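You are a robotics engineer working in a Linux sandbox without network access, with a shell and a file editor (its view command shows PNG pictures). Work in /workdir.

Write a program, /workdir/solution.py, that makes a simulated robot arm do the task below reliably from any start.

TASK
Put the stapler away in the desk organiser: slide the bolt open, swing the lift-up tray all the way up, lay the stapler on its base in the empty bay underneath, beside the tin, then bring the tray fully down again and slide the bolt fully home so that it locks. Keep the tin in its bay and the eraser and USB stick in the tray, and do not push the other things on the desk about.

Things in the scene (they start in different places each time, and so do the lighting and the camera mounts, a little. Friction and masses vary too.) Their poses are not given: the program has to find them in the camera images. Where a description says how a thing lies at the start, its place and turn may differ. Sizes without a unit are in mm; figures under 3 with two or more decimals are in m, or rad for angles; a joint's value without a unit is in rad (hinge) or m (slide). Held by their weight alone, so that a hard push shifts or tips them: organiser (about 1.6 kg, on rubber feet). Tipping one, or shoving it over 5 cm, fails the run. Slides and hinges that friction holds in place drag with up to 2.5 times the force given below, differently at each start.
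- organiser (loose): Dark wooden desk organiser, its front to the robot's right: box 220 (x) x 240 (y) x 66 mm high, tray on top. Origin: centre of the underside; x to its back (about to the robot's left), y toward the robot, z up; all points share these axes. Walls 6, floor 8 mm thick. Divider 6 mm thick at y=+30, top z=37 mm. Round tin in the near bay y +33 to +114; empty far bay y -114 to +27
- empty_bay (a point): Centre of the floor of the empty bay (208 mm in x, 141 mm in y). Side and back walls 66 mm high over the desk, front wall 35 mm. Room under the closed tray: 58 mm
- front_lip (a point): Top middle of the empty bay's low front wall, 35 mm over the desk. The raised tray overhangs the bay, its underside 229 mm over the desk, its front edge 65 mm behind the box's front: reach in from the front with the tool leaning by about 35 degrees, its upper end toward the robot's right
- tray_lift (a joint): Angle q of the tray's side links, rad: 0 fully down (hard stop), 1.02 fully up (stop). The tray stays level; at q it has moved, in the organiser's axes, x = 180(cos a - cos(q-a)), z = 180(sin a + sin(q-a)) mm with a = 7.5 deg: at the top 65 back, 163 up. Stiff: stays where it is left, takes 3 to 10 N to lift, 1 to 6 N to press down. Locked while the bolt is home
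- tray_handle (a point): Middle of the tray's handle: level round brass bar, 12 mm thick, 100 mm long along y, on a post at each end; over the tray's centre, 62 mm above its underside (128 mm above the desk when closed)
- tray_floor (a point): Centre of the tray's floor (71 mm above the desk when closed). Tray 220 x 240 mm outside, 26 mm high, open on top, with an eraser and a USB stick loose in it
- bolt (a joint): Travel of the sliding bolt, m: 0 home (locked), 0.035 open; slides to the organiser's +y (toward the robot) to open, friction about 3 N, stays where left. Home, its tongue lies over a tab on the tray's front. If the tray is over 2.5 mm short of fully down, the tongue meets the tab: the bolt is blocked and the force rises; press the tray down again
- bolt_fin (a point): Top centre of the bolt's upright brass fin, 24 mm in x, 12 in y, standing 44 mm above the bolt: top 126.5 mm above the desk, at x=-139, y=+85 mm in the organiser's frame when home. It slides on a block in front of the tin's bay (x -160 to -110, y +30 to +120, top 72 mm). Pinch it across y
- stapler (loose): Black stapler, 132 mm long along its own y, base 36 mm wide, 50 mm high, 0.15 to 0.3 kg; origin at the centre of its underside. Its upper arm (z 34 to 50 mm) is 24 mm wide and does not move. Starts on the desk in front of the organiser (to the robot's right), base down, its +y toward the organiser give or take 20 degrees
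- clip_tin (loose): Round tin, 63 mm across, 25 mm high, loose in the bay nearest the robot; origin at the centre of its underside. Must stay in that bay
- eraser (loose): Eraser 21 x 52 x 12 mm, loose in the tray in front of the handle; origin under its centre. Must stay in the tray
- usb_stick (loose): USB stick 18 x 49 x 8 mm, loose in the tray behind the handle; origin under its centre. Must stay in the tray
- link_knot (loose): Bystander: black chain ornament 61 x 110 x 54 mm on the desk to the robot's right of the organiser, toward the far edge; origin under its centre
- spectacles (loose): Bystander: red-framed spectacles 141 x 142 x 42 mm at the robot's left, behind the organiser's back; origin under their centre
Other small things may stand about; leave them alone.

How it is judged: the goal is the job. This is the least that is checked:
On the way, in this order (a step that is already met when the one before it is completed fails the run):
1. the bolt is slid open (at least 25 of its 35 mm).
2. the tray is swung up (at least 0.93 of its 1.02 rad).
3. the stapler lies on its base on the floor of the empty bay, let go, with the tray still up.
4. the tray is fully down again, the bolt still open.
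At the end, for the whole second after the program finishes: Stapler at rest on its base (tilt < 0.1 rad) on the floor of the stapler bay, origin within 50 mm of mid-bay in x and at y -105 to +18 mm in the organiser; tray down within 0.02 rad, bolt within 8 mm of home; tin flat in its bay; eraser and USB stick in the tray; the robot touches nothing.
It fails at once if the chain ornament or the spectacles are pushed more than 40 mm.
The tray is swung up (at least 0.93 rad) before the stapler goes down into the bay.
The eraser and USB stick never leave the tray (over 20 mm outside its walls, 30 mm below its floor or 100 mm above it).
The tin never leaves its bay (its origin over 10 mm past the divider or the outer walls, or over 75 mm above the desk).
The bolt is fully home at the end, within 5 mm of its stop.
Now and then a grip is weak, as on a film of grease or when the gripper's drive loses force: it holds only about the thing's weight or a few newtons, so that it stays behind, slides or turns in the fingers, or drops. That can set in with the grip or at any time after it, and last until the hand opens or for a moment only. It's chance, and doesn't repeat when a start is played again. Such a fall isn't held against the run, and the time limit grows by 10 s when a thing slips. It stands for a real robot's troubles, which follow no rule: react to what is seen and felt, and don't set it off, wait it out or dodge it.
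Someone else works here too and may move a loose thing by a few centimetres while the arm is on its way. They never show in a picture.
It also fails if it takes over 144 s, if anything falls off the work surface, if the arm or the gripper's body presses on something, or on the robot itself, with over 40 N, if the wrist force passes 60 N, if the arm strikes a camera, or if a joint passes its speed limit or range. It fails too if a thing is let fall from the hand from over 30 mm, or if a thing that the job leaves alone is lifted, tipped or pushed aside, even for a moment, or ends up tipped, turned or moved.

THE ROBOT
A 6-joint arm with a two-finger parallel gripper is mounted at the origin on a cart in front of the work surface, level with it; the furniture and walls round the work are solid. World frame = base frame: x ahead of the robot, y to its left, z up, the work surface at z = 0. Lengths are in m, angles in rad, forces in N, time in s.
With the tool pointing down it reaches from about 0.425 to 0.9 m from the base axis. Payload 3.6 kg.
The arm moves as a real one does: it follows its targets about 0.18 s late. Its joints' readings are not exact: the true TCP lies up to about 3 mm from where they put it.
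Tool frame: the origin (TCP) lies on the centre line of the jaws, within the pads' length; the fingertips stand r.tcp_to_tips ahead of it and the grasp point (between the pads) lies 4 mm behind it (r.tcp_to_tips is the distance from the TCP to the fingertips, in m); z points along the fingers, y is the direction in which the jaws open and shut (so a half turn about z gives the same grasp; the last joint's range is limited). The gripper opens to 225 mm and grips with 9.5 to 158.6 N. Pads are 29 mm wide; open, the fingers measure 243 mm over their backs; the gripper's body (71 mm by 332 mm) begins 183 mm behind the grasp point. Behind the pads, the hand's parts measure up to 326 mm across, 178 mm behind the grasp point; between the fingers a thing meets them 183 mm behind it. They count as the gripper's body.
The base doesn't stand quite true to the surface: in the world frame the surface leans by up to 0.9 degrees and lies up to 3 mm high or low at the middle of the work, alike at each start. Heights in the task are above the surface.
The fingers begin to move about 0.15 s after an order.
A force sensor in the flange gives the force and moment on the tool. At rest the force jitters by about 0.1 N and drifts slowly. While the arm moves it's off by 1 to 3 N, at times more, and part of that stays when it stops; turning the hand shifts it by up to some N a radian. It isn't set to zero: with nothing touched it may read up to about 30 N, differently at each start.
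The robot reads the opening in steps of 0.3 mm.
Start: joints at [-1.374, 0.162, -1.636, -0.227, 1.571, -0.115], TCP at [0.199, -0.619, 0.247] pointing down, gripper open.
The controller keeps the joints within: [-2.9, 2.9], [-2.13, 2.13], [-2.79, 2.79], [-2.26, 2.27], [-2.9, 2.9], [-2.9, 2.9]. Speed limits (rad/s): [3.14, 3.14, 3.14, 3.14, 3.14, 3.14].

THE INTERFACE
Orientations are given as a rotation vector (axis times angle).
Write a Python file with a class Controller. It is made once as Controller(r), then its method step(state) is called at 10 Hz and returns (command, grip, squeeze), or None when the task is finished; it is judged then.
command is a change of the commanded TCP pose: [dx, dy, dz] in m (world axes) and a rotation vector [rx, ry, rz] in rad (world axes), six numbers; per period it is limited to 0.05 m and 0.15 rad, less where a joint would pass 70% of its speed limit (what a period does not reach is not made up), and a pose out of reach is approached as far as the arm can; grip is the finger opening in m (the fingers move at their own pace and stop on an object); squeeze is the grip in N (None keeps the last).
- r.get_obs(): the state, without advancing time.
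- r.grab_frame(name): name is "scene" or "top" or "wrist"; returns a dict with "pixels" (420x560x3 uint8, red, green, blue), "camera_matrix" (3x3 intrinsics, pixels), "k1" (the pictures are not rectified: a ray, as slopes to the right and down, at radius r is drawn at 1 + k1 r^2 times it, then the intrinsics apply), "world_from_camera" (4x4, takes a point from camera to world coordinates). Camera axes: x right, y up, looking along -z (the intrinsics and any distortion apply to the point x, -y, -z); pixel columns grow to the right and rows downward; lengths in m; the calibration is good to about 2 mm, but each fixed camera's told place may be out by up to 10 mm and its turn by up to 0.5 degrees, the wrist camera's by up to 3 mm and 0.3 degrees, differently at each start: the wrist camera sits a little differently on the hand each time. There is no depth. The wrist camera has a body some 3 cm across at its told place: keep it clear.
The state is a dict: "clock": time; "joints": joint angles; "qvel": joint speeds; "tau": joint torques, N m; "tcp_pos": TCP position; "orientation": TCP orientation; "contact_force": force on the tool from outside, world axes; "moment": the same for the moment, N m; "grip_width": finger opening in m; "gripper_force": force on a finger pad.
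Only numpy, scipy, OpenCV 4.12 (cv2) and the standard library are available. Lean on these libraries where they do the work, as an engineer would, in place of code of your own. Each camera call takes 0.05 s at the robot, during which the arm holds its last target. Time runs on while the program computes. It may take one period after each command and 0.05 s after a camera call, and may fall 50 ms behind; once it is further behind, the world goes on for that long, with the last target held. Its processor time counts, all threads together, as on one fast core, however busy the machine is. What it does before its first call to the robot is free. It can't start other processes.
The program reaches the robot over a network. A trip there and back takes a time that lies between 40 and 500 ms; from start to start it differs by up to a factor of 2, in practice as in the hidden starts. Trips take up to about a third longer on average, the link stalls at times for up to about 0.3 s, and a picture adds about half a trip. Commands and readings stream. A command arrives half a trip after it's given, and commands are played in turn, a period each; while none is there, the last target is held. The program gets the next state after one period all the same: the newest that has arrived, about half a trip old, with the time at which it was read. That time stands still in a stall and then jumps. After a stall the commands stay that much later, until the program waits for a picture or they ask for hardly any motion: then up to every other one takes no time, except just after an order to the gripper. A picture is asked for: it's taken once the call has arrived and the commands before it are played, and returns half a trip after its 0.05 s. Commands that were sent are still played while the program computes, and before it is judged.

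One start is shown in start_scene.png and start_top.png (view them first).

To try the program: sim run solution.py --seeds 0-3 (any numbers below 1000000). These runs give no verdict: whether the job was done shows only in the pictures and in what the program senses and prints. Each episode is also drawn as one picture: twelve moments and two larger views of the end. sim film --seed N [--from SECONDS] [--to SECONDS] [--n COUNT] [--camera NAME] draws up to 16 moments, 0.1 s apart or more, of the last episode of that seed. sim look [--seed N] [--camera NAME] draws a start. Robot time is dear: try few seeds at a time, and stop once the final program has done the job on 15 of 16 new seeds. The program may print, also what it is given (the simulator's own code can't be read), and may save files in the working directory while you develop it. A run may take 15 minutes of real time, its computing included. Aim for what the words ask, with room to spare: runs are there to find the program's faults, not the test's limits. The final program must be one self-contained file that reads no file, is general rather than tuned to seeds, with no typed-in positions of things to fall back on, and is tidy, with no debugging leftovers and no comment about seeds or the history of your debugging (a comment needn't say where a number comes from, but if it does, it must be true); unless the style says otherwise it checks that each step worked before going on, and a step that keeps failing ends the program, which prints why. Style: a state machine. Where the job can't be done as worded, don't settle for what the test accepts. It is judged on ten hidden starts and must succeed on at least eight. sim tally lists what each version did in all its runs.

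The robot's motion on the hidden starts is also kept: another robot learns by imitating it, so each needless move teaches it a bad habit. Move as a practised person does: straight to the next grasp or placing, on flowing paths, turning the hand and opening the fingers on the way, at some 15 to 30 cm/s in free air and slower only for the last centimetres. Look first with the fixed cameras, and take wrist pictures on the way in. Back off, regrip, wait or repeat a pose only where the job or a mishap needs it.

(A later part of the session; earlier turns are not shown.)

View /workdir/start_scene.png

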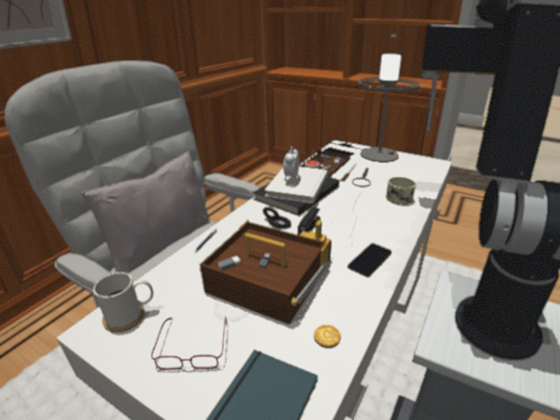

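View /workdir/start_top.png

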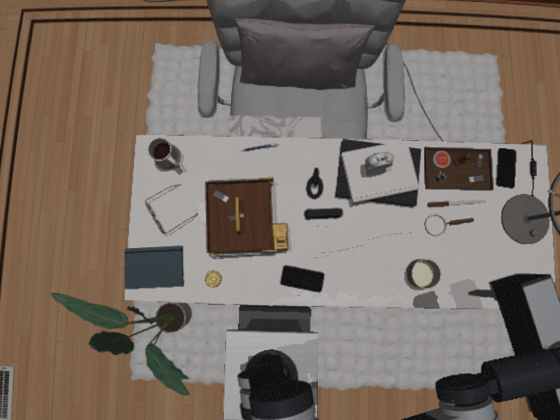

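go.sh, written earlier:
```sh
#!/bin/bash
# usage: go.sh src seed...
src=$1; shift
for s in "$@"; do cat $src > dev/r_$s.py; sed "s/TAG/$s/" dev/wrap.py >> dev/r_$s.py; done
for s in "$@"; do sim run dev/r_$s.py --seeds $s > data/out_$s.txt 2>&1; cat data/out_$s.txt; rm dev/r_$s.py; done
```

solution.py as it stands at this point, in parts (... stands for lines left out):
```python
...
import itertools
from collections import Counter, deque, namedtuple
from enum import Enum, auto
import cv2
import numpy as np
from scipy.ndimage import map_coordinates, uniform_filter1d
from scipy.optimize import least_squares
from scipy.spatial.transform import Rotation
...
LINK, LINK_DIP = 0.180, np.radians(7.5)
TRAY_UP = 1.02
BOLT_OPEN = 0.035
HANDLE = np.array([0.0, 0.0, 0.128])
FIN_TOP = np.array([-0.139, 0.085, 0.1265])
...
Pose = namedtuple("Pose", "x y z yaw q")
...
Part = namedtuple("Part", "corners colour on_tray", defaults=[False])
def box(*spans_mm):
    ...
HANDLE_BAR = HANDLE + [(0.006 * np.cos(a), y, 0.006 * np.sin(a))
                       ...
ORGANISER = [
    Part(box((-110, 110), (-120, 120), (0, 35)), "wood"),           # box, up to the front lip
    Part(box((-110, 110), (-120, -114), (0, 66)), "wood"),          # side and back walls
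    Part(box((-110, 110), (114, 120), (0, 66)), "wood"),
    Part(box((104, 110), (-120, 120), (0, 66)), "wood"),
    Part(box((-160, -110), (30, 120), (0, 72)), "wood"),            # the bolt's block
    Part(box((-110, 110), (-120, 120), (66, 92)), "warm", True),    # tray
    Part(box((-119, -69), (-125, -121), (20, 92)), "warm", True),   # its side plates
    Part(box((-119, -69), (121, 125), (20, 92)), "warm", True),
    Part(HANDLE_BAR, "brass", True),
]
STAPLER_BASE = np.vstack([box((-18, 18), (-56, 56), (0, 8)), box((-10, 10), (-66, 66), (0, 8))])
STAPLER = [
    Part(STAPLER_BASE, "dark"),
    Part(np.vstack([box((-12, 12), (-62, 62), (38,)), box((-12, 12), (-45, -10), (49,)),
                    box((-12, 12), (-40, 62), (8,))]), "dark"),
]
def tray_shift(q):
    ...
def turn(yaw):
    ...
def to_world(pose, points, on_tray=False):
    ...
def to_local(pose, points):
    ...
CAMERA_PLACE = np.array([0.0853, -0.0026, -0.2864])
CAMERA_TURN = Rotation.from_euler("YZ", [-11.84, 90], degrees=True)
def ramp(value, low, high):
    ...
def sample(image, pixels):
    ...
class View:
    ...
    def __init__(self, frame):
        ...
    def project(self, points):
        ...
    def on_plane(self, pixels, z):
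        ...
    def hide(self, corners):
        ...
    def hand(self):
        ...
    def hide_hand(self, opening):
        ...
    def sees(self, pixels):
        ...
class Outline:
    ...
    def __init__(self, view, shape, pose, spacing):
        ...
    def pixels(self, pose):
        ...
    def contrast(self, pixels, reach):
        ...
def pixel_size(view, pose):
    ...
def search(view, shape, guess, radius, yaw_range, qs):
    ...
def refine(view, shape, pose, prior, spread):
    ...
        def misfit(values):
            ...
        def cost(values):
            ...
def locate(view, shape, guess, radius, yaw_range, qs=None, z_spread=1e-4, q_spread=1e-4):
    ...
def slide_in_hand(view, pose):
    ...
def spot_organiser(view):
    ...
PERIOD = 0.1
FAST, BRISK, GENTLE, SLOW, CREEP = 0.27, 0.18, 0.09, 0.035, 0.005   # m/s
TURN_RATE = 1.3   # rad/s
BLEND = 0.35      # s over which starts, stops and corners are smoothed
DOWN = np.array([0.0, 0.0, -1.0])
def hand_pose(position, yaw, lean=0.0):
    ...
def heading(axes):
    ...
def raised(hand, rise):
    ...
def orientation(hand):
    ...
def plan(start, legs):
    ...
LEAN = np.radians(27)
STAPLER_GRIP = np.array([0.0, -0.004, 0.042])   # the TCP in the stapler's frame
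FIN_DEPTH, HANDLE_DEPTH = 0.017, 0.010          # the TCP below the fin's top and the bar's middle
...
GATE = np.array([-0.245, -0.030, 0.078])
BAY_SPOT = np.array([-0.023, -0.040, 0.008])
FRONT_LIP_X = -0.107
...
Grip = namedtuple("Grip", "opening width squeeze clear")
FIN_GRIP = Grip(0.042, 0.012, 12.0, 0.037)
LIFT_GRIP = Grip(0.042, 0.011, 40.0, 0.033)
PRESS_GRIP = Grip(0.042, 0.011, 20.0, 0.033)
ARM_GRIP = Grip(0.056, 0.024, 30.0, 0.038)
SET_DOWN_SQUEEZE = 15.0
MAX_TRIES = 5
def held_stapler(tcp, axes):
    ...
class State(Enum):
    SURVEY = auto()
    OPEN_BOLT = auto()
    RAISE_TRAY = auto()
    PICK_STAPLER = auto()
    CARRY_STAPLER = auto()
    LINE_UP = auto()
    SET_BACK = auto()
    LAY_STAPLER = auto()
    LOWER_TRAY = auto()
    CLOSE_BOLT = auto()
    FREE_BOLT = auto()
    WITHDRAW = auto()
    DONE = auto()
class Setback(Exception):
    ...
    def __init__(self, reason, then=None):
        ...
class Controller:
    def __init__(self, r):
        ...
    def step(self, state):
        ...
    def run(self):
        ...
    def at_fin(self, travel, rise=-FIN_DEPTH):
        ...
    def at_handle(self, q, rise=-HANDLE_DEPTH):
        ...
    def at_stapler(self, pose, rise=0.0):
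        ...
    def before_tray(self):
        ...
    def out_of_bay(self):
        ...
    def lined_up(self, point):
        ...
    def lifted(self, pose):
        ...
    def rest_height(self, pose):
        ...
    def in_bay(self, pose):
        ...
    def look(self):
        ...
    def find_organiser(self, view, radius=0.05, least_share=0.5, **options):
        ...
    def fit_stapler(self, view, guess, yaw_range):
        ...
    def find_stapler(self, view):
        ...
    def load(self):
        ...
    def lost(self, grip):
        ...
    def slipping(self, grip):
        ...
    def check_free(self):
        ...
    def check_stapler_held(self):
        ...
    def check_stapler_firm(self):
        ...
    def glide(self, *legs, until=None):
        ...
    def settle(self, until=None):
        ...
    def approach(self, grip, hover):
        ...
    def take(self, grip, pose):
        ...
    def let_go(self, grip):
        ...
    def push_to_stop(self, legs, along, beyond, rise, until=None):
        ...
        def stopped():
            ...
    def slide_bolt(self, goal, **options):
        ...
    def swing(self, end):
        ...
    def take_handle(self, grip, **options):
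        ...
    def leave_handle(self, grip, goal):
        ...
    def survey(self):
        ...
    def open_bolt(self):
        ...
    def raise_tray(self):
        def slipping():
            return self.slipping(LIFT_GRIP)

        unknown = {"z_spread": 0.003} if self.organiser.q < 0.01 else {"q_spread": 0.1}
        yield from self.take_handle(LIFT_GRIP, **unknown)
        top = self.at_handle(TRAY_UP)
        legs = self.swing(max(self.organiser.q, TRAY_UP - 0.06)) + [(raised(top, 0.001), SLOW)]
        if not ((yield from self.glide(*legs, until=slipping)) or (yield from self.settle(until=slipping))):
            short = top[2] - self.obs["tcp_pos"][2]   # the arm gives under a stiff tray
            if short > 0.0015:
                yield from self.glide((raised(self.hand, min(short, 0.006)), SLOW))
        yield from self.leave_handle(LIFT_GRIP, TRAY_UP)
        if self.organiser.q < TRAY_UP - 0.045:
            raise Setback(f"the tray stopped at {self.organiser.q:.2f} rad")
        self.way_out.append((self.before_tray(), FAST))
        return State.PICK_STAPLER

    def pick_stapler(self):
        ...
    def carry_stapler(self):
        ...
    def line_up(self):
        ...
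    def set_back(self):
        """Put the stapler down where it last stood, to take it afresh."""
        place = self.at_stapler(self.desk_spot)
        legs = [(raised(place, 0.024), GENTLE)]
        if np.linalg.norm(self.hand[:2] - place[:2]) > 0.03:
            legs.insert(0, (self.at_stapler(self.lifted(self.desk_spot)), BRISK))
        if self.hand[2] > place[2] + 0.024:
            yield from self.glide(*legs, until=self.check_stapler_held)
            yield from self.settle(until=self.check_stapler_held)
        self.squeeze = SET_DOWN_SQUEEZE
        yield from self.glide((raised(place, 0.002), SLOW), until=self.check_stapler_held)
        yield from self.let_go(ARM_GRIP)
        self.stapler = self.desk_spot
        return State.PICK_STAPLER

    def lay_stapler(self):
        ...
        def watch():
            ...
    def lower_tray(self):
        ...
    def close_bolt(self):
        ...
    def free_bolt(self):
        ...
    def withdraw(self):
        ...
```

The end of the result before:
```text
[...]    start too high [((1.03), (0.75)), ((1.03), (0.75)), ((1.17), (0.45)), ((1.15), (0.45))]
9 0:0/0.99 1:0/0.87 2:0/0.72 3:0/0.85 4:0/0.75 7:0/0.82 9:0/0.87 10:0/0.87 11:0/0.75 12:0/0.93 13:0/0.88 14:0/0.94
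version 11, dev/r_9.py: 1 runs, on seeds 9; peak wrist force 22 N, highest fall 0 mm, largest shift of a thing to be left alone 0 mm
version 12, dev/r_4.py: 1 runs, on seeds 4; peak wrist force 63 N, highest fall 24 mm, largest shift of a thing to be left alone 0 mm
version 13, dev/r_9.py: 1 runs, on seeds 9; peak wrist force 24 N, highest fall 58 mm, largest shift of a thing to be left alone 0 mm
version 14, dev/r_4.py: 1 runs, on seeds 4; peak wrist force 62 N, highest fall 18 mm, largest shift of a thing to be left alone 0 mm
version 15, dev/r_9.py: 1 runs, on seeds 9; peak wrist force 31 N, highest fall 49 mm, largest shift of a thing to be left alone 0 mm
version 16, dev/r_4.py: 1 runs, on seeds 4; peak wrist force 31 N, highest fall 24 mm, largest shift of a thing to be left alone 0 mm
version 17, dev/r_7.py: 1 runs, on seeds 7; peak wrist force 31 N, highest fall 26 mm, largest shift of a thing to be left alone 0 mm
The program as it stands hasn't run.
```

```bash
cd /workdir; sed -n 1,290p solution.py; awk 'length>120' solution.py; python3 -m pyflakes solution.py 2>&1 | head
```

```bash
cd /workdir; sim run solution.py --seeds 100-103
```

```text
"""Put the stapler away in the desk organiser.

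A state machine opens the bolt, raises the tray, lays the stapler in the empty bay,
lowers the tray and locks it. Things are located by fitting the outline of their known
shape to the pictures: first the top camera's, then the wrist camera's on the way in.
Lengths are in m, angles in rad and forces in N, unless marked otherwise.
"""
import itertools
from collections import Counter, deque, namedtuple
from enum import Enum, auto

import cv2
import numpy as np
from scipy.ndimage import map_coordinates, uniform_filter1d
from scipy.optimize import least_squares
from scipy.spatial.transform import Rotation

# ---------------------------------------------------------------- shapes

LINK, LINK_DIP = 0.180, np.radians(7.5)
TRAY_UP = 1.02
BOLT_OPEN = 0.035
HANDLE = np.array([0.0, 0.0, 0.128])
FIN_TOP = np.array([-0.139, 0.085, 0.1265])

# Where a thing stands; q is the tray's angle and means nothing for the stapler.
Pose = namedtuple("Pose", "x y z yaw q")
# A convex piece of a thing: its corners, its colour class, and whether it rides on the tray.
Part = namedtuple("Part", "corners colour on_tray", defaults=[False])


def box(*spans_mm):
    """The corners, in m, of a box with these x, y and z spans in mm."""
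    return np.array(list(itertools.product(*spans_mm))) / 1000


HANDLE_BAR = HANDLE + [(0.006 * np.cos(a), y, 0.006 * np.sin(a))
                       for a in np.arange(12) * np.pi / 6 for y in (-0.054, 0.054)]
ORGANISER = [
    Part(box((-110, 110), (-120, 120), (0, 35)), "wood"),           # box, up to the front lip
    Part(box((-110, 110), (-120, -114), (0, 66)), "wood"),          # side and back walls
    Part(box((-110, 110), (114, 120), (0, 66)), "wood"),
    Part(box((104, 110), (-120, 120), (0, 66)), "wood"),
    Part(box((-160, -110), (30, 120), (0, 72)), "wood"),            # the bolt's block
    Part(box((-110, 110), (-120, 120), (66, 92)), "warm", True),    # tray
    Part(box((-119, -69), (-125, -121), (20, 92)), "warm", True),   # its side plates
    Part(box((-119, -69), (121, 125), (20, 92)), "warm", True),
    Part(HANDLE_BAR, "brass", True),
]
STAPLER_BASE = np.vstack([box((-18, 18), (-56, 56), (0, 8)), box((-10, 10), (-66, 66), (0, 8))])
STAPLER = [
    Part(STAPLER_BASE, "dark"),
    Part(np.vstack([box((-12, 12), (-62, 62), (38,)), box((-12, 12), (-45, -10), (49,)),
                    box((-12, 12), (-40, 62), (8,))]), "dark"),
]


def tray_shift(q):
    """How far the tray has moved at angle q, in the organiser's axes."""
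    return LINK * np.array([np.cos(LINK_DIP) - np.cos(q - LINK_DIP), 0.0,
                            np.sin(LINK_DIP) + np.sin(q - LINK_DIP)])


def turn(yaw):
    c, s = np.cos(yaw), np.sin(yaw)
    return np.array([[c, -s, 0], [s, c, 0], [0, 0, 1]])


def to_world(pose, points, on_tray=False):
    points = points + np.multiply.outer(on_tray, tray_shift(pose.q))
    return points @ turn(pose.yaw).T + pose[:3]


def to_local(pose, points):
    return (points - np.array(pose[:3])) @ turn(pose.yaw)


# ---------------------------------------------------------------- vision

# The wrist camera in the tool frame, with axes right, down and ahead.
CAMERA_PLACE = np.array([0.0853, -0.0026, -0.2864])
CAMERA_TURN = Rotation.from_euler("YZ", [-11.84, 90], degrees=True)


def ramp(value, low, high):
    return np.clip((value - low) / (high - low), 0, 1)


def sample(image, pixels):
    return map_coordinates(image, [pixels[..., 1], pixels[..., 0]], order=1, mode="nearest")


class View:
    """A rectified picture, split into colour classes that shadows hardly change."""

    def __init__(self, frame):
        self.matrix = np.asarray(frame["camera_matrix"], float)
        mount = np.asarray(frame["world_from_camera"], float)
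        self.axes, self.origin = mount[:3, :3] * [1, -1, -1], mount[:3, 3]
        rgb = cv2.undistort(frame["pixels"], self.matrix, np.array([frame["k1"], 0, 0, 0]))
        rgb = cv2.GaussianBlur(rgb.astype(np.float32), (0, 0), 0.7)
        few = rgb[::6, ::6].reshape(-1, 3)
        desk = np.median(few[few[:, 2] >= np.percentile(few[:, 2], 88)], axis=0)
        red, green, blue = cv2.split(rgb / desk)
        self.grey = (red + green + blue) / 3
        level = self.grey + 0.04
        warm = ramp((red - blue) / level, 0.18, 0.36)
        yellow = ramp((green - blue - 0.45 * (red - blue)) / level, 0.0, 0.06)
        self.classes = {"warm": warm,
                        "wood": np.maximum(warm, ramp(self.grey, 0.48, 0.15)),  # shaded walls show little colour
                        "brass": warm * yellow,
                        "dark": -3 * np.log(level) * (1 - warm)}
        self.clear = np.zeros(self.grey.shape, np.uint8)
        self.clear[4:-4, 4:-4] = 1

    def project(self, points):
        local = (points - self.origin) @ self.axes
        return local[..., :2] / np.maximum(local[..., 2:], 0.01) * self.matrix[0, 0] + self.matrix[:2, 2]

    def on_plane(self, pixels, z):
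        slopes = (pixels - self.matrix[:2, 2]) / self.matrix[0, 0]
        rays = np.c_[slopes, np.ones(len(slopes))] @ self.axes.T
        return self.origin + rays * (z - self.origin[2]) / rays[:, 2:]

    def hide(self, corners):
        """Leave out what a convex body covers."""
        hull = cv2.convexHull(self.project(corners).round().astype(np.int32))
        cv2.fillConvexPoly(self.clear, hull, 0)

    def hand(self):
        """For a wrist picture: the TCP's position and orientation at the moment it was taken."""
        axes = Rotation.from_matrix(self.axes) * CAMERA_TURN.inv()
        return self.origin - axes.apply(CAMERA_PLACE), axes

    def hide_hand(self, opening):
        tcp, axes = self.hand()
        inner, outer = 500 * opening - 3, 500 * opening + 13
        finger = np.vstack([box((-18, 18), (inner, outer), (11,)), box((-18, 18), (inner, outer + 8), (-190,))])
        for corners in (finger, finger * [1, -1, 1], box((-60, 38), (-170, 170), (-230, -183))):
            self.hide(tcp + axes.apply(corners))

    def sees(self, pixels):
        columns, rows = np.moveaxis(pixels.round().astype(int), -1, 0)
        height, width = self.clear.shape
        return self.clear[rows.clip(0, height - 1), columns.clip(0, width - 1)] > 0


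class Outline:
    """Points along the silhouette of a shape, as a view would show it at a pose."""

    def __init__(self, view, shape, pose, spacing):
        self.view = view
        hulls = []
        for part in shape:
            pixels = view.project(to_world(pose, part.corners, part.on_tray))
            order = cv2.convexHull(pixels.astype(np.float32), returnPoints=False)[:, 0]
            sides = np.roll(pixels[order], -1, axis=0) - pixels[order]
            normals = sides[:, ::-1] * [1, -1] / np.linalg.norm(sides, axis=1, keepdims=True)
            hulls.append((part, part.corners[order], normals, (normals * pixels[order]).sum(axis=1)))
        pieces = []
        for part, corners, normals, _ in hulls:
            sides = np.roll(corners, -1, axis=0) - corners
            counts = np.round(np.linalg.norm(sides, axis=1) / spacing).astype(int)
            side = np.repeat(np.arange(len(sides)), counts)
            along = np.concatenate([(np.arange(n) + 0.5) / max(n, 1) for n in counts])
            points = corners[side] + sides[side] * along[:, None]
            outside = view.project(to_world(pose, points, part.on_tray)) + normals[side]
            keep = np.ones(len(side), bool)
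            for other, _, other_normals, limits in hulls:
                if "brass" not in (part.colour, other.colour):   # the bar shows against the tray
                    keep &= (outside @ other_normals.T > limits).any(axis=1)
            pieces.append((points[keep], normals[side][keep],
                           np.full(keep.sum(), part.on_tray), np.full(keep.sum(), part.colour)))
        self.points, self.normals, self.on_tray, self.colours = map(np.concatenate, zip(*pieces))

    def pixels(self, pose):
        return self.view.project(to_world(pose, self.points, self.on_tray))

    def contrast(self, pixels, reach):
        """How well an edge of the right colour (0 to 1) lies at pixels[point, trial]."""
        step = reach * self.normals[:, None]
        result = np.zeros(pixels.shape[:2])
        for colour in set(self.colours):
            own, image = self.colours == colour, self.view.classes[colour]
            inside, outside = ((pixels[own] + sign * step[own]).astype(np.float32) for sign in (-1, 1))
            result[own] = (cv2.remap(image, inside, None, cv2.INTER_LINEAR)
                           - cv2.remap(image, outside, None, cv2.INTER_LINEAR))
        return result.clip(-1, 1)


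def pixel_size(view, pose):
    return np.linalg.norm(view.origin - pose[:3]) / view.matrix[0, 0]


def search(view, shape, guess, radius, yaw_range, qs):
    """The pose on a grid about the guess whose outline meets most edges."""
    step = max(0.004, 2 * pixel_size(view, guess))
    line = np.arange(-round(radius / step), round(radius / step) + 1) * step
    shifts = np.array(list(itertools.product(line, line)))
    yaw_step = min(0.09, 2 * step / max(np.abs(part.corners).max() for part in shape))
    turns = np.arange(-round(yaw_range / yaw_step), round(yaw_range / yaw_step) + 1) * yaw_step
    reach = max(1.4, 0.8 * step / pixel_size(view, guess))
    best, best_score = guess, -np.inf
    for yaw, q in itertools.product(guess.yaw + turns, qs):
        pose = guess._replace(yaw=yaw, q=q)
        outline = Outline(view, shape, pose, 0.014)
        pixels = outline.pixels(pose)
        slopes = np.stack([outline.pixels(pose._replace(x=pose.x + step)) - pixels,
                           outline.pixels(pose._replace(y=pose.y + step)) - pixels], axis=1) / step
        trials = pixels[:, None] + shifts @ slopes
        scores = ((outline.contrast(trials, reach) - 0.25) * view.sees(trials)).sum(axis=0)
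        if scores.max() > best_score:
            best_score, (dx, dy) = scores.max(), shifts[scores.argmax()]
            best = pose._replace(x=pose.x + dx, y=pose.y + dy)
    return best


def refine(view, shape, pose, prior, spread):
    """Pull the outline onto the picture's edges; return the pose and the share that fits."""
    share = 0.0
    for window, robustness in ((7, 0.15), (5, 0.25), (3, 0.375), (2, 0.375)):
        outline = Outline(view, shape, pose, 0.004)
        offsets = np.arange(-window, window + 0.1, 0.25) * min(1, 0.002 / pixel_size(view, pose))
        pixels, normals = outline.pixels(pose), outline.normals
        trials = pixels[:, None] + offsets[:, None] * normals[:, None]
        seen = view.sees(trials).all(axis=1)
        contrast = outline.contrast(trials, 1.5)
        slope = np.abs(sample(view.grey, trials + normals[:, None] / 2)
                       - sample(view.grey, trials - normals[:, None] / 2))
        # The colours tell which edge it is; the brightness tells more exactly where it lies.
        rows = np.arange(len(pixels))
        rough = (contrast.clip(0) * np.sqrt(slope) * np.exp(-0.5 * (offsets / window) ** 2)).argmax(axis=1)
        pick = (slope * (np.abs(offsets - offsets[rough, None]) <= 1.0)).argmax(axis=1)
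        found = seen & (contrast[rows, rough] > 0.3)
        if found.sum() < 25:
            return pose, 0.0

        def misfit(values):
            return ((outline.pixels(Pose(*values)) - trials[rows, pick]) * normals).sum(axis=1)[found]

        def cost(values):
            error = misfit(values)
            return np.r_[error / (1 + error ** 2) ** robustness, (values - prior) / spread]

        pose = Pose(*least_squares(cost, pose, x_scale=np.minimum(spread, 0.01), max_nfev=10).x)
        share = (np.abs(misfit(pose)) < 1.5).sum() / max(seen.sum(), 65)   # a scrap of outline proves little
    return pose, share


def locate(view, shape, guess, radius, yaw_range, qs=None, z_spread=1e-4, q_spread=1e-4):
    """Search, then refine. The height and the tray's angle stay unless given a spread."""
    rough = search(view, shape, guess, radius, yaw_range, [guess.q] if qs is None else qs)
    return refine(view, shape, rough, rough, np.array([0.02, 0.02, z_spread, 0.1, q_spread]))


def slide_in_hand(view, pose):
    """How far the stapler's rear end lies ahead of where pose has it; 0 if it cannot be made out."""
    outline = Outline(view, STAPLER, pose, 0.004)
    shifts = np.array(list(itertools.product(range(-4, 5, 2), range(-30, 31), [0]))) / 1000
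    trials = view.project(to_world(pose, outline.points[:, None] + shifts))
    scores = outline.contrast(trials, 2.0)[outline.points[:, 1] < -0.04].mean(axis=0)
    return shifts[scores > scores.max() - 0.03, 1].mean() if scores.max() > 0.75 else 0.0


def spot_organiser(view):
    """A first guess: the largest patch of wood colour within the arm's reach."""
    rows, columns = np.nonzero(view.classes["warm"] > 0.5)
    points = view.on_plane(np.c_[columns, rows], 0.09)
    distance = np.linalg.norm(points[:, :2], axis=1)
    near = (points[:, 0] > 0.3) & (distance < 0.92) & (np.abs(points[:, 1]) < points[:, 0])
    mask = np.zeros_like(view.clear)
    mask[rows[near], columns[near]] = 1
    count, _, stats, centres = cv2.connectedComponentsWithStats(mask)
    if count < 2:
        return None
    x, y, _ = view.on_plane(centres[[1 + stats[1:, cv2.CC_STAT_AREA].argmax()]], 0.09)[0]
    return Pose(x, y, 0.0, np.pi / 2, 0.0)


# ---------------------------------------------------------------- motion

PERIOD = 0.1
FAST, BRISK, GENTLE, SLOW, CREEP = 0.27, 0.18, 0.09, 0.035, 0.005   # m/s
TURN_RATE = 1.3   # rad/s
BLEND = 0.35      # s over which starts, stops and corners are smoothed
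DOWN = np.array([0.0, 0.0, -1.0])


def hand_pose(position, yaw, lean=0.0):
    """The camera's side of the hand faces yaw, and the hand's upper end leans that way."""
```

```text
seed 100: ran (48.7 s, 0.6 s of it while the program computed)
  peaks (forces smoothed over 0.04 s; joint_speed as a share of its limit): {'wrist_N': 29.66, 'joint_speed': 0.35}
  printed:
    The stapler is put away and the organiser is locked.
seed 101: ran (45.29 s, 0.5 s of it while the program computed)
  peaks (forces smoothed over 0.04 s; joint_speed as a share of its limit): {'wrist_N': 26.97, 'joint_speed': 0.33}
  printed:
    The stapler is put away and the organiser is locked.
seed 102: ran (49.26 s, 0.35 s of it while the program computed)
  peaks (forces smoothed over 0.04 s; joint_speed as a share of its limit): {'wrist_N': 31.49, 'joint_speed': 0.33}; upsets: ['stapler was moved 26 mm at 2.7 s']
  printed:
    The stapler is put away and the organiser is locked.
seed 103: ran (54.68 s, 0.91 s of it while the program computed)
  peaks (forces smoothed over 0.04 s; joint_speed as a share of its limit): {'wrist_N': 30.42, 'joint_speed': 0.33}; upsets: ['stapler was moved 18 mm at 2.3 s']
  printed:
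    17.7 s, RAISE_TRAY: the tray stopped at 0.92 rad
    The stapler is put away and the organiser is locked.
seed 100 drawn, picture: /workdir/pics/film_30_100.png
seed 101 drawn, picture: /workdir/pics/film_30_101.png
seed 102 drawn, picture: /workdir/pics/film_30_102.png
seed 103 drawn, picture: /workdir/pics/film_30_103.png
4 run
```

View /workdir/pics/film_30_103.png

```bash
cd /workdir; sim film --seed 103 --from 14 --to 22.5 --n 12 --camera scene; sim tally | tail -2
```

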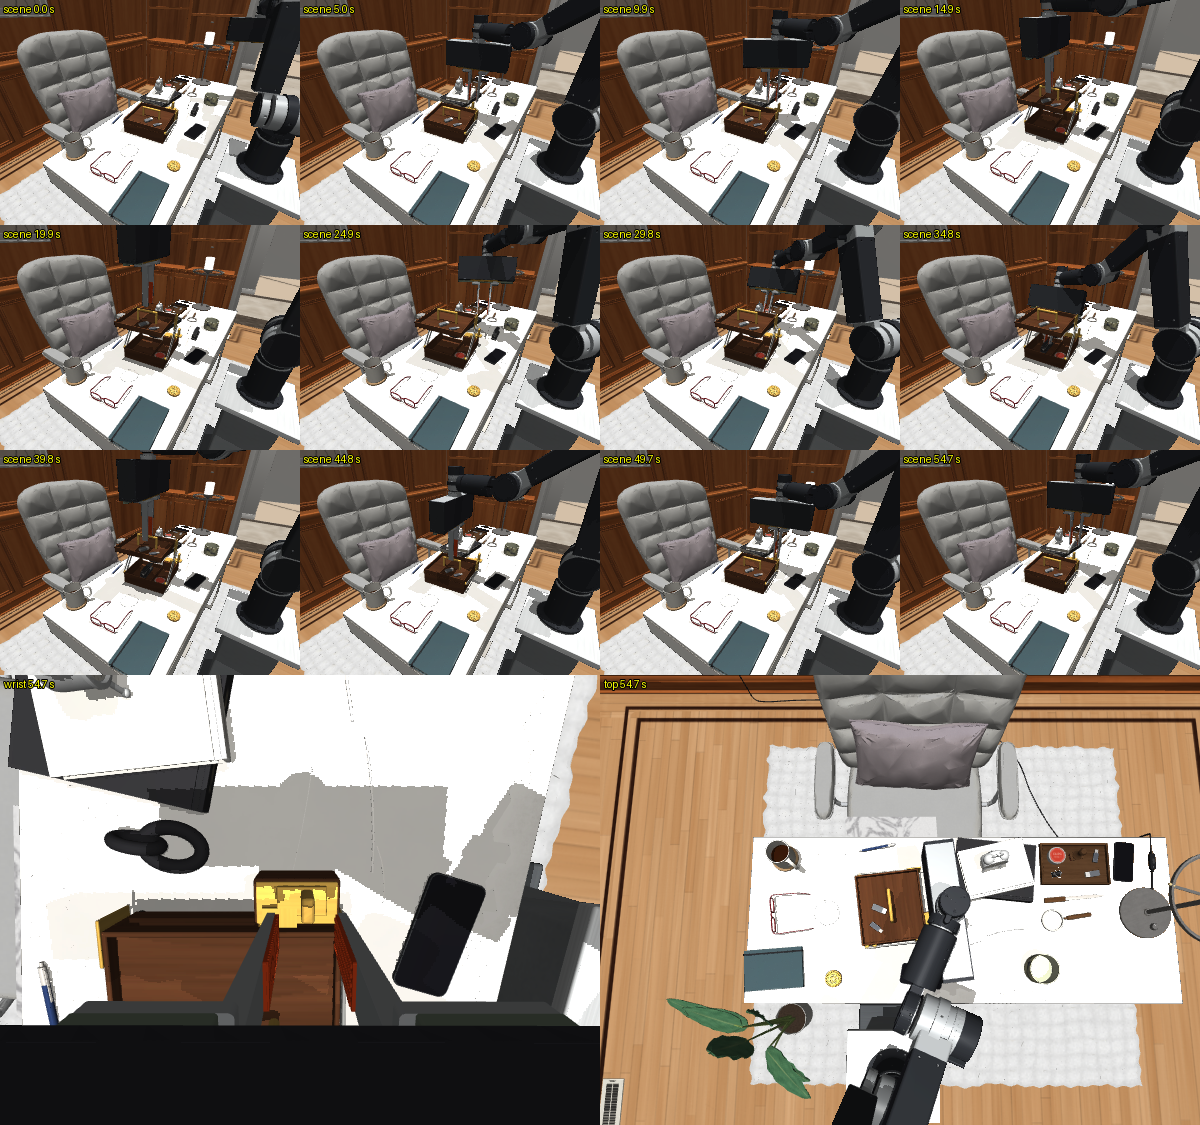

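```text
picture: /workdir/pics/part_1_103.png
version 17, dev/r_7.py: 1 runs, on seeds 7; peak wrist force 31 N, highest fall 26 mm, largest shift of a thing to be left alone 0 mm
version 18, solution.py as it stands: 4 runs, on seeds 100-103; peak wrist force 32 N, highest fall 1 mm, largest shift of a thing to be left alone 0 mm
```

```bash
cd /workdir; sed 's/return State.PICK_STAPLER$/return State.DONE/' solution.py > dev/short.py; dev/go.sh dev/short.py 103; python3 -c "
exec(open('dev/an.py').read()); sheet(103,[3,4,5,6],scale=1.7,n=2); trace(103,14.5,17.8,2)"
```

View /workdir/pics/a.png

```text
seed 103: ran (23.92 s, 0.57 s of it while the program computed)
  peaks (forces smoothed over 0.04 s; joint_speed as a share of its limit): {'wrist_N': 24.32, 'joint_speed': 0.33}; upsets: ['stapler was moved 18 mm at 2.2 s']
  printed:
       fit 0 0.5 org [576.6, 26.5, -0.0, 1705.6, -0.0] 0.99
       fit 0 0.5 stp [419.2, -298.2, -0.0, 131.7, 0.0] 1.0
       fit 1 3.9 org [569.4, 11.9, -5.6, 1713.7, -0.0] 0.88
       fit 2 8.4 org [567.1, 10.8, -5.6, 1707.1, 0.0] 0.74
       fit 3 11.0 org [570.0, 5.0, -6.2, 1703.8, 0.0] 0.8
       fit 4 17.7 org [570.2, -3.7, -6.2, 1700.4, 1065.1] 0.6
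       fit 4 17.7 org [570.3, 9.7, -6.2, 1699.6, 922.1] 0.65
    17.7 s, RAISE_TRAY: the tray stopped at 0.92 rad
       fit 5 19.3 org [568.1, 7.3, -6.2, 1702.1, 1020.7] 0.84
       fit 6 22.4 org [568.2, 6.4, -6.1, 1701.3, 1012.6] 0.77
    The stapler is put away and the organiser is locked.
seed 103 drawn, picture: /workdir/pics/film_31_103.png
1 run
14.62 [561.4  69.4 276.1] [562.8  36.8 238.7] [ 0.  -4.7 13.4] [-2.14  0.32  0.06] 0.0 11.1 40.0
14.82 [561.4  69.4 276.1] [561.3  51.  256.1] [-1.9 -3.7 14.2] [-2.2   0.55  0.05] 0.0 11.1 40.0
15.02 [561.4  69.4 276.1] [560.3  58.9 264.5] [-1.2 -3.3 14.2] [-2.11  0.63  0.02] 0.0 11.1 40.0
15.22 [561.4  69.4 276.1] [559.9  62.4 267.9] [-1.6 -2.9 14.4] [-1.95  0.54  0.05] 0.0 11.1 40.0
15.43 [561.4  69.4 276.1] [559.8  63.1 268.5] [-1.6 -3.  14. ] [-1.94  0.49  0.04] 0.0 11.1 40.0
15.62 [561.4  69.4 276.1] [559.7  63.1 268.6] [-1.5 -2.8 14.1] [-1.93  0.49  0.03] 0.0 11.1 40.0
15.82 [561.4  69.4 276.1] [559.7  63.2 268.5] [-1.3 -3.  14. ] [-1.96  0.49  0.04] 0.0 11.1 40.0
16.02 [561.4  69.4 276.1] [559.8  63.1 268.6] [-1.5 -3.1 13.9] [-1.94  0.49  0.04] 0.0 11.1 40.0
16.23 [561.4  69.4 276.1] [559.7  63.1 268.6] [-1.3 -2.7 14. ] [-1.95  0.46  0.04] 0.0 11.1 40.0
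16.43 [561.4  69.4 278.1] [559.7  63.2 268.6] [-1.4 -2.9 14. ] [-1.96  0.48  0.03] 0.0 11.1 40.0
16.62 [561.4  69.4 281.4] [559.7  63.2 268.5] [-1.3 -3.  13.9] [-1.96  0.48  0.05] 0.0 11.1 40.0
16.82 [561.4  69.4 282.1] [559.7  63.2 268.6] [-1.3 -2.9 13.9] [-1.94  0.49  0.04] 0.0 11.1 40.0
17.02 [561.4  69.4 284.7] [559.4  63.8 269.8] [1.2 4.4 5.7] [ 0.46 -0.53  0.04] 0.042 11.1 40.0
```

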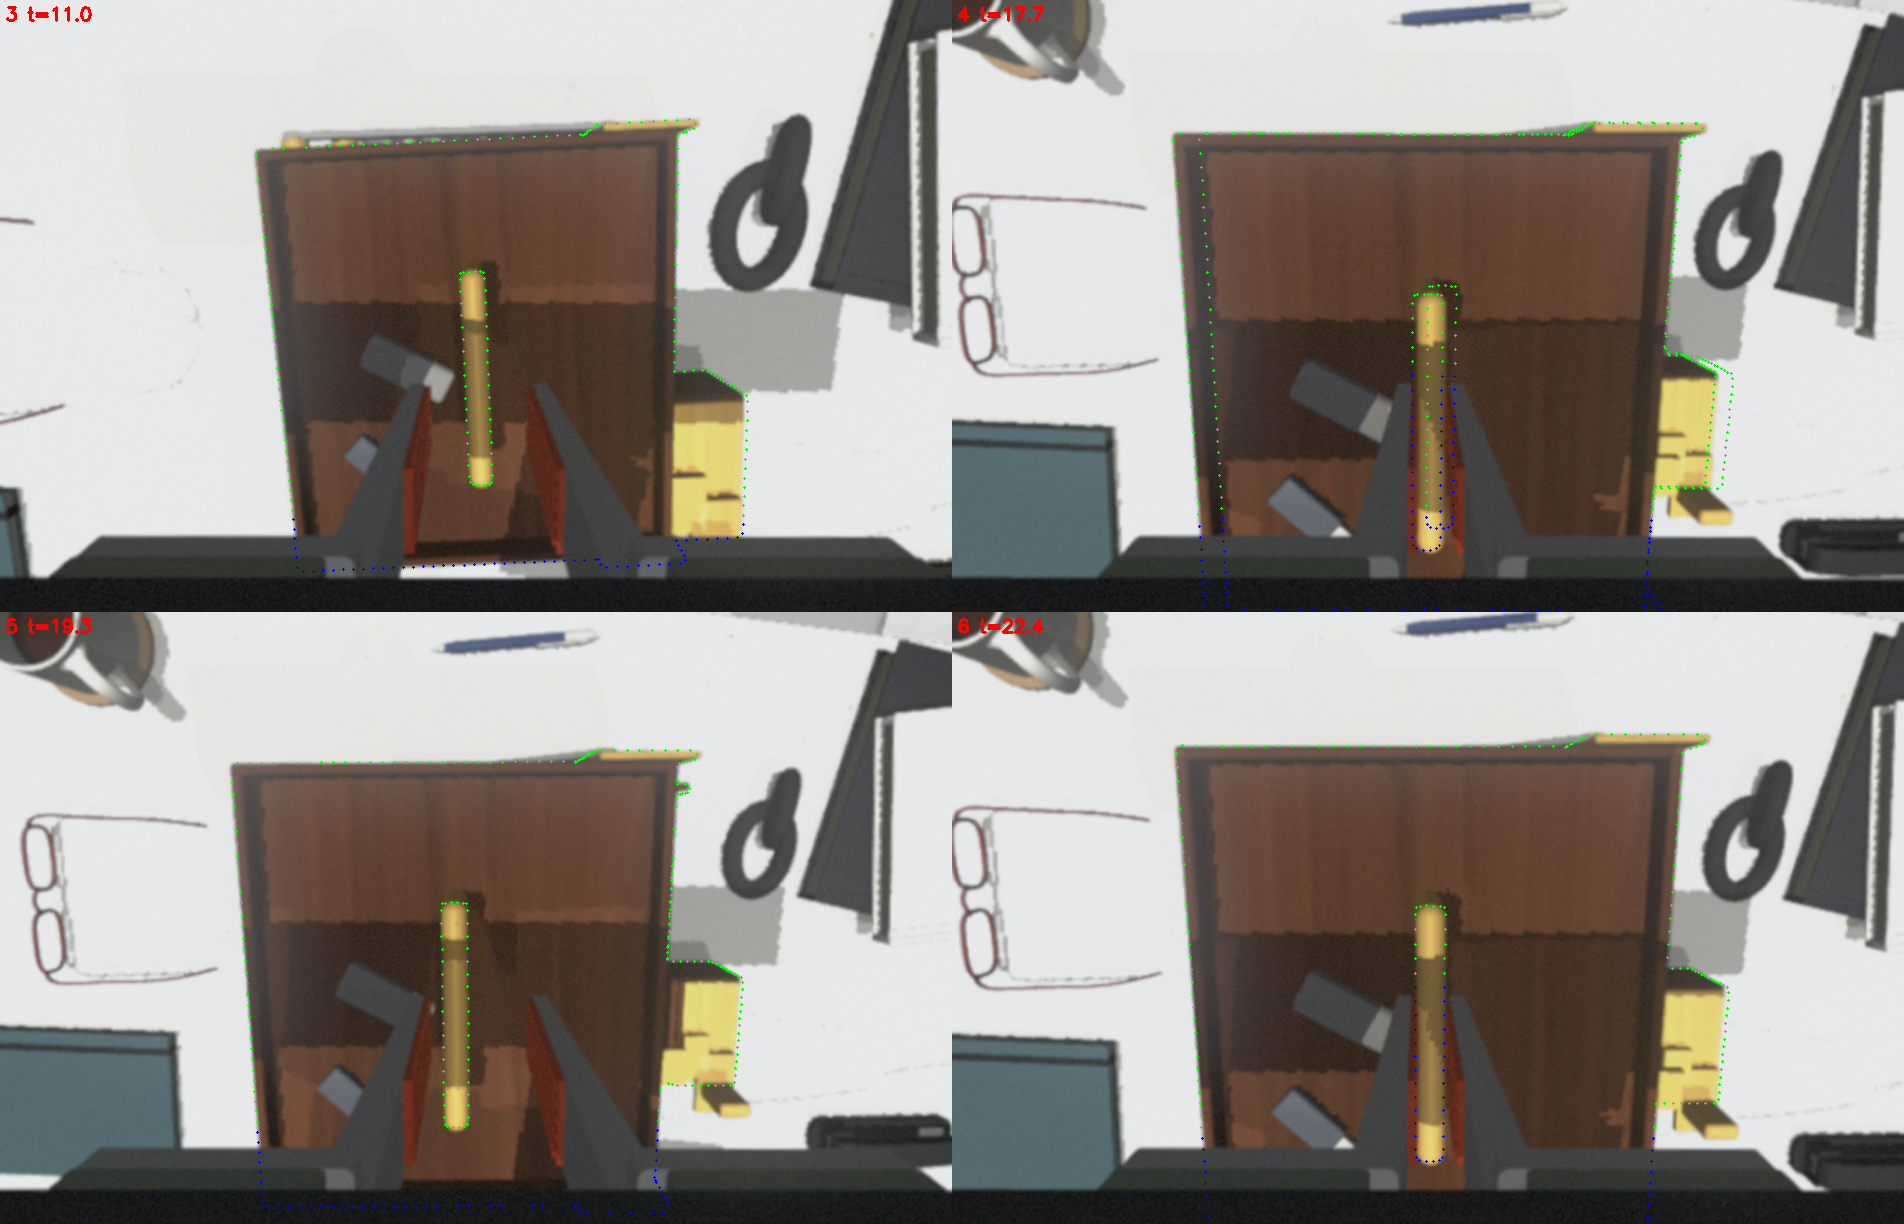

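```bash
cd /workdir; python3 - <<'E'
exec(open('dev/an.py').read())
for s in (103,7,9):
    D=load(s); t0=D['pics'][3][2]['clock']; t1=D['pics'][4][2]['clock']; F0=D['pics'][3][2]['contact_force']; o=Pose(*[f for f in D['fits'] if f[0]==3][0][5])
    print(s,'pic tcp',to_local(o,view(D['pics'][4]).hand()[0])*1000)
    for st,h,op in D['log'][::2]:
        if t0+2<st['clock']<t1+.5:
            e=(Rotation.from_rotvec(st['orientation'])*orientation(h).inv()).as_rotvec()
            l=to_local(o,st['tcp_pos']); 
            print(f"{st['clock']:.1f}",(to_local(o,h[:3])*1000).round(1),(l*1000).round(1),'radial',round(1000*(np.hypot(l[0]-.17846,l[2]-.118-.0235)-.18),1),((st['contact_force']-F0)@turn(o.yaw)).round(1),(e*1000).round(),st['joints'].round(3))
E
```

```text
103 pic tcp [ 63.5329   0.7436 287.0514]
13.2 [ -0.6  -0.  151.6] [  0.1  -0.3 118.7] radial -0.2 [ 4.  -0.  -0.8] [ 1. -1.  0.] [-0.123  0.126 -2.114 -0.67   1.572 -0.256]
13.4 [  3.6  -0.  181.2] [  0.   -0.3 118.7] radial -0.1 [ 4.1 -0.3 -1. ] [ 1. -1.  0.] [-0.123  0.126 -2.114 -0.67   1.572 -0.256]
13.6 [ 12.6  -0.  209.7] [ -0.1   2.5 119. ] radial -0.0 [ 1.1 -6.1 -7.8] [0. 7. 0.] [-0.124  0.123 -2.11  -0.656  1.57  -0.257]
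13.8 [ 26.2  -0.  236.2] [ -1.4   4.4 136.8] radial -0.1 [-3.4 -0.7 -8.5] [-2. 12.  0.] [-0.125  0.093 -2.076 -0.587  1.567 -0.258]
14.0 [ 43.8  -0.  259.9] [ -0.6   4.5 164.4] radial 0.5 [ 4.2  2.2 -9.2] [-2. 13.  1.] [-0.123  0.055 -2.024 -0.496  1.567 -0.258]
14.2 [ 57.5  -0.  274.8] [  5.4   4.4 192.7] radial 0.4 [-2.3  4.4 -7.1] [-3. 13.  3.] [-0.112  0.022 -1.967 -0.405  1.566 -0.248]
14.4 [ 63.2  -0.  280.4] [ 16.9   3.6 220.1] radial -0.3 [-5.2  3.7 -5.7] [-4. 13.  2.] [-0.092 -0.005 -1.909 -0.321  1.565 -0.227]
14.6 [ 65.   -0.  282.2] [ 32.5   2.9 244.8] radial -1.2 [-6.7  2.1 -3.5] [-5. 12.  2.] [-0.064 -0.024 -1.853 -0.247  1.565 -0.199]
14.8 [ 65.   -0.  282.3] [ 46.8   2.5 262.3] radial -1.3 [-5.4  3.9 -2.7] [-6. 11.  2.] [-0.038 -0.035 -1.812 -0.196  1.565 -0.174]
15.0 [ 65.   -0.  282.3] [ 54.8   2.4 270.7] radial -1.2 [-5.1  3.2 -2.7] [-6. 11.  2.] [-0.024 -0.039 -1.792 -0.171  1.565 -0.16 ]
15.2 [ 65.   -0.  282.3] [ 58.3   2.4 274. ] radial -1.1 [-4.7  3.5 -2.5] [-6. 11.  2.] [-0.018 -0.041 -1.783 -0.16   1.565 -0.153]
15.4 [ 65.   -0.  282.3] [ 58.9   2.5 274.7] radial -1.1 [-4.8  3.4 -2.9] [-6. 11.  2.] [-0.017 -0.041 -1.781 -0.158  1.565 -0.152]
15.6 [ 65.   -0.  282.3] [ 59.    2.5 274.8] radial -1.0 [-4.6  3.4 -2.9] [-6. 11.  2.] [-0.017 -0.041 -1.781 -0.158  1.565 -0.152]
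15.8 [ 65.   -0.  282.3] [ 59.    2.5 274.7] radial -1.1 [-4.8  3.2 -3. ] [-6. 11.  2.] [-0.017 -0.041 -1.781 -0.158  1.565 -0.152]
16.0 [ 65.   -0.  282.3] [ 59.    2.5 274.8] radial -1.0 [-4.9  3.4 -3. ] [-6. 11.  2.] [-0.017 -0.041 -1.781 -0.158  1.565 -0.152]
16.2 [ 65.   -0.  282.3] [ 59.    2.5 274.7] radial -1.1 [-4.6  3.2 -2.9] [-6. 11.  2.] [-0.017 -0.041 -1.781 -0.158  1.565 -0.152]
16.4 [ 65.   -0.  284.2] [ 59.    2.5 274.7] radial -1.1 [-4.7  3.2 -2.9] [-6. 11.  2.] [-0.017 -0.041 -1.781 -0.158  1.565 -0.152]
16.6 [ 65.   -0.  287.5] [ 59.    2.5 274.7] radial -1.1 [-4.8  3.2 -3. ] [-6. 11.  2.] [-0.017 -0.041 -1.781 -0.158  1.565 -0.152]
16.8 [ 65.   -0.  288.3] [ 59.1   2.5 274.8] radial -1.1 [-4.7  3.2 -3. ] [-6. 11.  2.] [-0.017 -0.041 -1.781 -0.158  1.565 -0.152]
17.0 [ 65.   -0.  290.8] [ 59.7   2.7 276. ] radial -0.6 [  2.2  -0.3 -11.2] [-5. 12.  1.] [-0.016 -0.042 -1.777 -0.153  1.565 -0.15 ]
18.1 [ 61.9  -0.4 310.7] [ 65.5  -1.1 290.4] radial 6.9 [ 0.4 -0.5 -0.6] [ 2. -3.  2.] [-0.01  -0.051 -1.755 -0.136  1.573 -0.143]
18.1 [ 57.1  -1.1 328.5] [ 65.4  -1.1 290.4] radial 6.9 [ 0.5 -0.3 -0.6] [ 2. -3.  4.] [-0.01  -0.051 -1.755 -0.136  1.573 -0.143]
7 pic tcp [ 64.6701  -0.0582 283.1381]
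13.6 [ -0.9   0.  137.2] [  0.2  -0.2 118.7] radial -0.3 [1.9 0.  0.1] [ 1. -0.  0.] [ 0.046  0.163 -2.064 -0.657  1.572  0.147]
13.8 [  0.9   0.  166.5] [  0.2  -0.1 118.7] radial -0.3 [2.  0.2 0.2] [ 1. -0. -0.] [ 0.046  0.163 -2.064 -0.657  1.572  0.147]
14.0 [  7.5   0.  195.6] [  0.2  -0.2 118.7] radial -0.3 [1.9 0.2 0.2] [ 1. -0.  0.] [ 0.046  0.163 -2.064 -0.657  1.572  0.147]
14.2 [ 18.9   0.  223.2] [ -1.1   4.2 121.3] radial 0.7 [-1.  -3.4 -8.9] [ 1. 11.  0.] [ 0.045  0.155 -2.056 -0.628  1.572  0.146]
14.4 [ 34.6   0.  248.6] [ -2.3   4.3 143. ] radial 0.7 [-4.9  2.9 -7.6] [-2. 13. -0.] [ 0.045  0.123 -2.016 -0.554  1.569  0.146]
14.6 [ 51.6   0.  268.7] [ -0.1   3.2 172.5] radial 1.3 [-1.7  4.2 -7.2] [-2. 13.  3.] [ 0.048  0.089 -1.956 -0.46   1.569  0.146]
14.8 [ 61.2   0.  278.5] [  7.7   2.3 199.8] radial 0.4 [-4.9  3.  -4.8] [-2. 13.  3.] [ 0.061  0.067 -1.893 -0.377  1.569  0.16 ]
15.0 [ 64.4   0.  281.7] [ 20.9   1.5 226.6] radial -0.9 [-7.1  1.9 -3. ] [-2. 12.  2.] [ 0.083  0.055 -1.824 -0.296  1.569  0.182]
15.2 [ 65.    0.  282.3] [ 37.8   0.8 251. ] radial -1.8 [-4.6  2.1 -3.3] [-3. 11.  2.] [ 0.111  0.053 -1.753 -0.224  1.569  0.21 ]
15.4 [ 65.    0.  282.3] [ 51.9   0.8 268.2] radial -0.9 [ 0.7 -0.  -7.6] [-3.  7.  1.] [ 0.134  0.053 -1.704 -0.179  1.569  0.234]
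15.6 [ 65.    0.  282.3] [ 60.4   0.3 278.3] radial 0.7 [ 0.5  2.8 -7.9] [-2.  2.  1.] [ 0.148  0.053 -1.678 -0.158  1.569  0.248]
15.8 [ 65.    0.  282.3] [ 63.9   0.1 282.1] radial 1.4 [ 0.3  1.8 -8.3] [-1.  0.  1.] [ 0.152  0.053 -1.669 -0.151  1.57   0.253]
16.0 [ 65.    0.  282.3] [ 64.6   0.  282.9] radial 1.5 [ 0.2  2.5 -8.5] [-0. -0.  0.] [ 0.153  0.053 -1.667 -0.15   1.57   0.254]
16.9 [ 65.    0.  292.6] [ 65.3  -0.9 284.3] radial 2.2 [-0.6  0.2 -0. ] [ 1. -3.  0.] [ 0.153  0.053 -1.664 -0.15   1.572  0.255]
17.1 [ 54.4  -0.6 315.1] [ 65.3  -0.9 284.3] radial 2.2 [-0.8  0.1  0. ] [ -1. -17.  47.] [ 0.153  0.053 -1.664 -0.149  1.572  0.255]
9 pic tcp [ 64.6824   0.0472 282.7409]
12.8 [ -0.6   0.  151.6] [ -0.2  -0.1 118.7] radial 0.1 [ 3.  -0.5  0.5] [ 0. -0. -0.] [-0.006  0.221 -1.988 -0.639  1.571 -0.115]
13.0 [  3.6   0.  181.2] [ -0.2  -0.2 118.7] radial 0.1 [ 3.1 -1.9  1.4] [ 0. -0. -0.] [-0.006  0.221 -1.988 -0.639  1.571 -0.115]
13.2 [ 12.6   0.  209.7] [ -0.9   4.5 125.6] radial 0.1 [-3.  -1.  -7.3] [-1. 12.  0.] [-0.007  0.207 -1.971 -0.595  1.569 -0.117]
13.4 [ 26.2   0.  236.2] [ -1.7   4.4 150.2] radial 0.4 [-0.8  4.4 -6.6] [-3. 13.  0.] [-0.007  0.174 -1.928 -0.519  1.568 -0.117]
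13.6 [ 43.8   0.  259.9] [  1.3   3.9 178.8] radial 1.0 [-1.1  4.2 -6.6] [-3. 13.  4.] [-0.002  0.142 -1.873 -0.432  1.568 -0.115]
13.8 [ 57.5   0.  274.8] [ 10.5   3.1 207.1] radial 0.3 [-3.4  2.1 -5.5] [-3. 12.  3.] [ 0.013  0.117 -1.814 -0.349  1.568 -0.099]
14.0 [ 63.2   0.  280.4] [ 24.3   2.4 233.3] radial -0.5 [-5.1  1.7 -4.2] [-5. 11.  2.] [ 0.036  0.1   -1.754 -0.272  1.567 -0.076]
14.2 [ 65.    0.  282.2] [ 40.    1.8 254.6] radial -1.2 [-4.1  2.4 -2. ] [-5. 10.  2.] [ 0.062  0.09  -1.702 -0.211  1.567 -0.05 ]
14.4 [ 65.    0.  282.3] [ 52.5   1.6 268.6] radial -1.1 [-4.2  2.4 -2. ] [-5. 10.  2.] [ 0.082  0.086 -1.665 -0.17   1.567 -0.03 ]
14.6 [ 65.    0.  282.3] [ 57.4   1.6 273.4] radial -1.0 [-3.6  1.7 -2.6] [-5. 10.  3.] [ 0.09   0.085 -1.651 -0.156  1.567 -0.022]
14.8 [ 65.    0.  282.3] [ 59.9   1.6 276.1] radial -0.6 [-0.1  1.6 -7.5] [-5.  9.  1.] [ 0.094  0.084 -1.645 -0.149  1.567 -0.016]
15.0 [ 65.    0.  282.3] [ 63.1   0.8 280.1] radial 0.3 [ 1.4  1.1 -8.4] [-2.  4.  1.] [ 0.098  0.081 -1.641 -0.147  1.569 -0.012]
15.2 [ 65.    0.  282.3] [ 64.3   0.3 281.9] radial 0.9 [ 1.   1.5 -8.3] [-1.  1.  1.] [ 0.1    0.08  -1.639 -0.147  1.57  -0.011]
15.4 [ 65.    0.  282.3] [ 64.6   0.1 282.5] radial 1.2 [ 1.2  1.6 -8.5] [-0.  0.  0.] [ 0.1    0.079 -1.638 -0.146  1.57  -0.01 ]
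15.6 [ 65.    0.  284.8] [ 64.7   0.1 282.7] radial 1.3 [ 1.1  1.8 -8.4] [-0. -0.  0.] [ 0.1    0.079 -1.638 -0.146  1.571 -0.01 ]
16.3 [ 63.3  -0.1 304.2] [ 65.2  -0.9 284.5] radial 2.5 [ 0.2 -0.   0.2] [ 1. -5.  8.] [ 0.1    0.078 -1.636 -0.146  1.572 -0.01 ]
16.5 [ 37.7  -1.3 321.1] [ 65.2  -1.  284.7] radial 2.6 [ 0.4  0.6 -0.7] [  3. -39. 118.] [ 0.1    0.078 -1.636 -0.146  1.572 -0.01 ]
```

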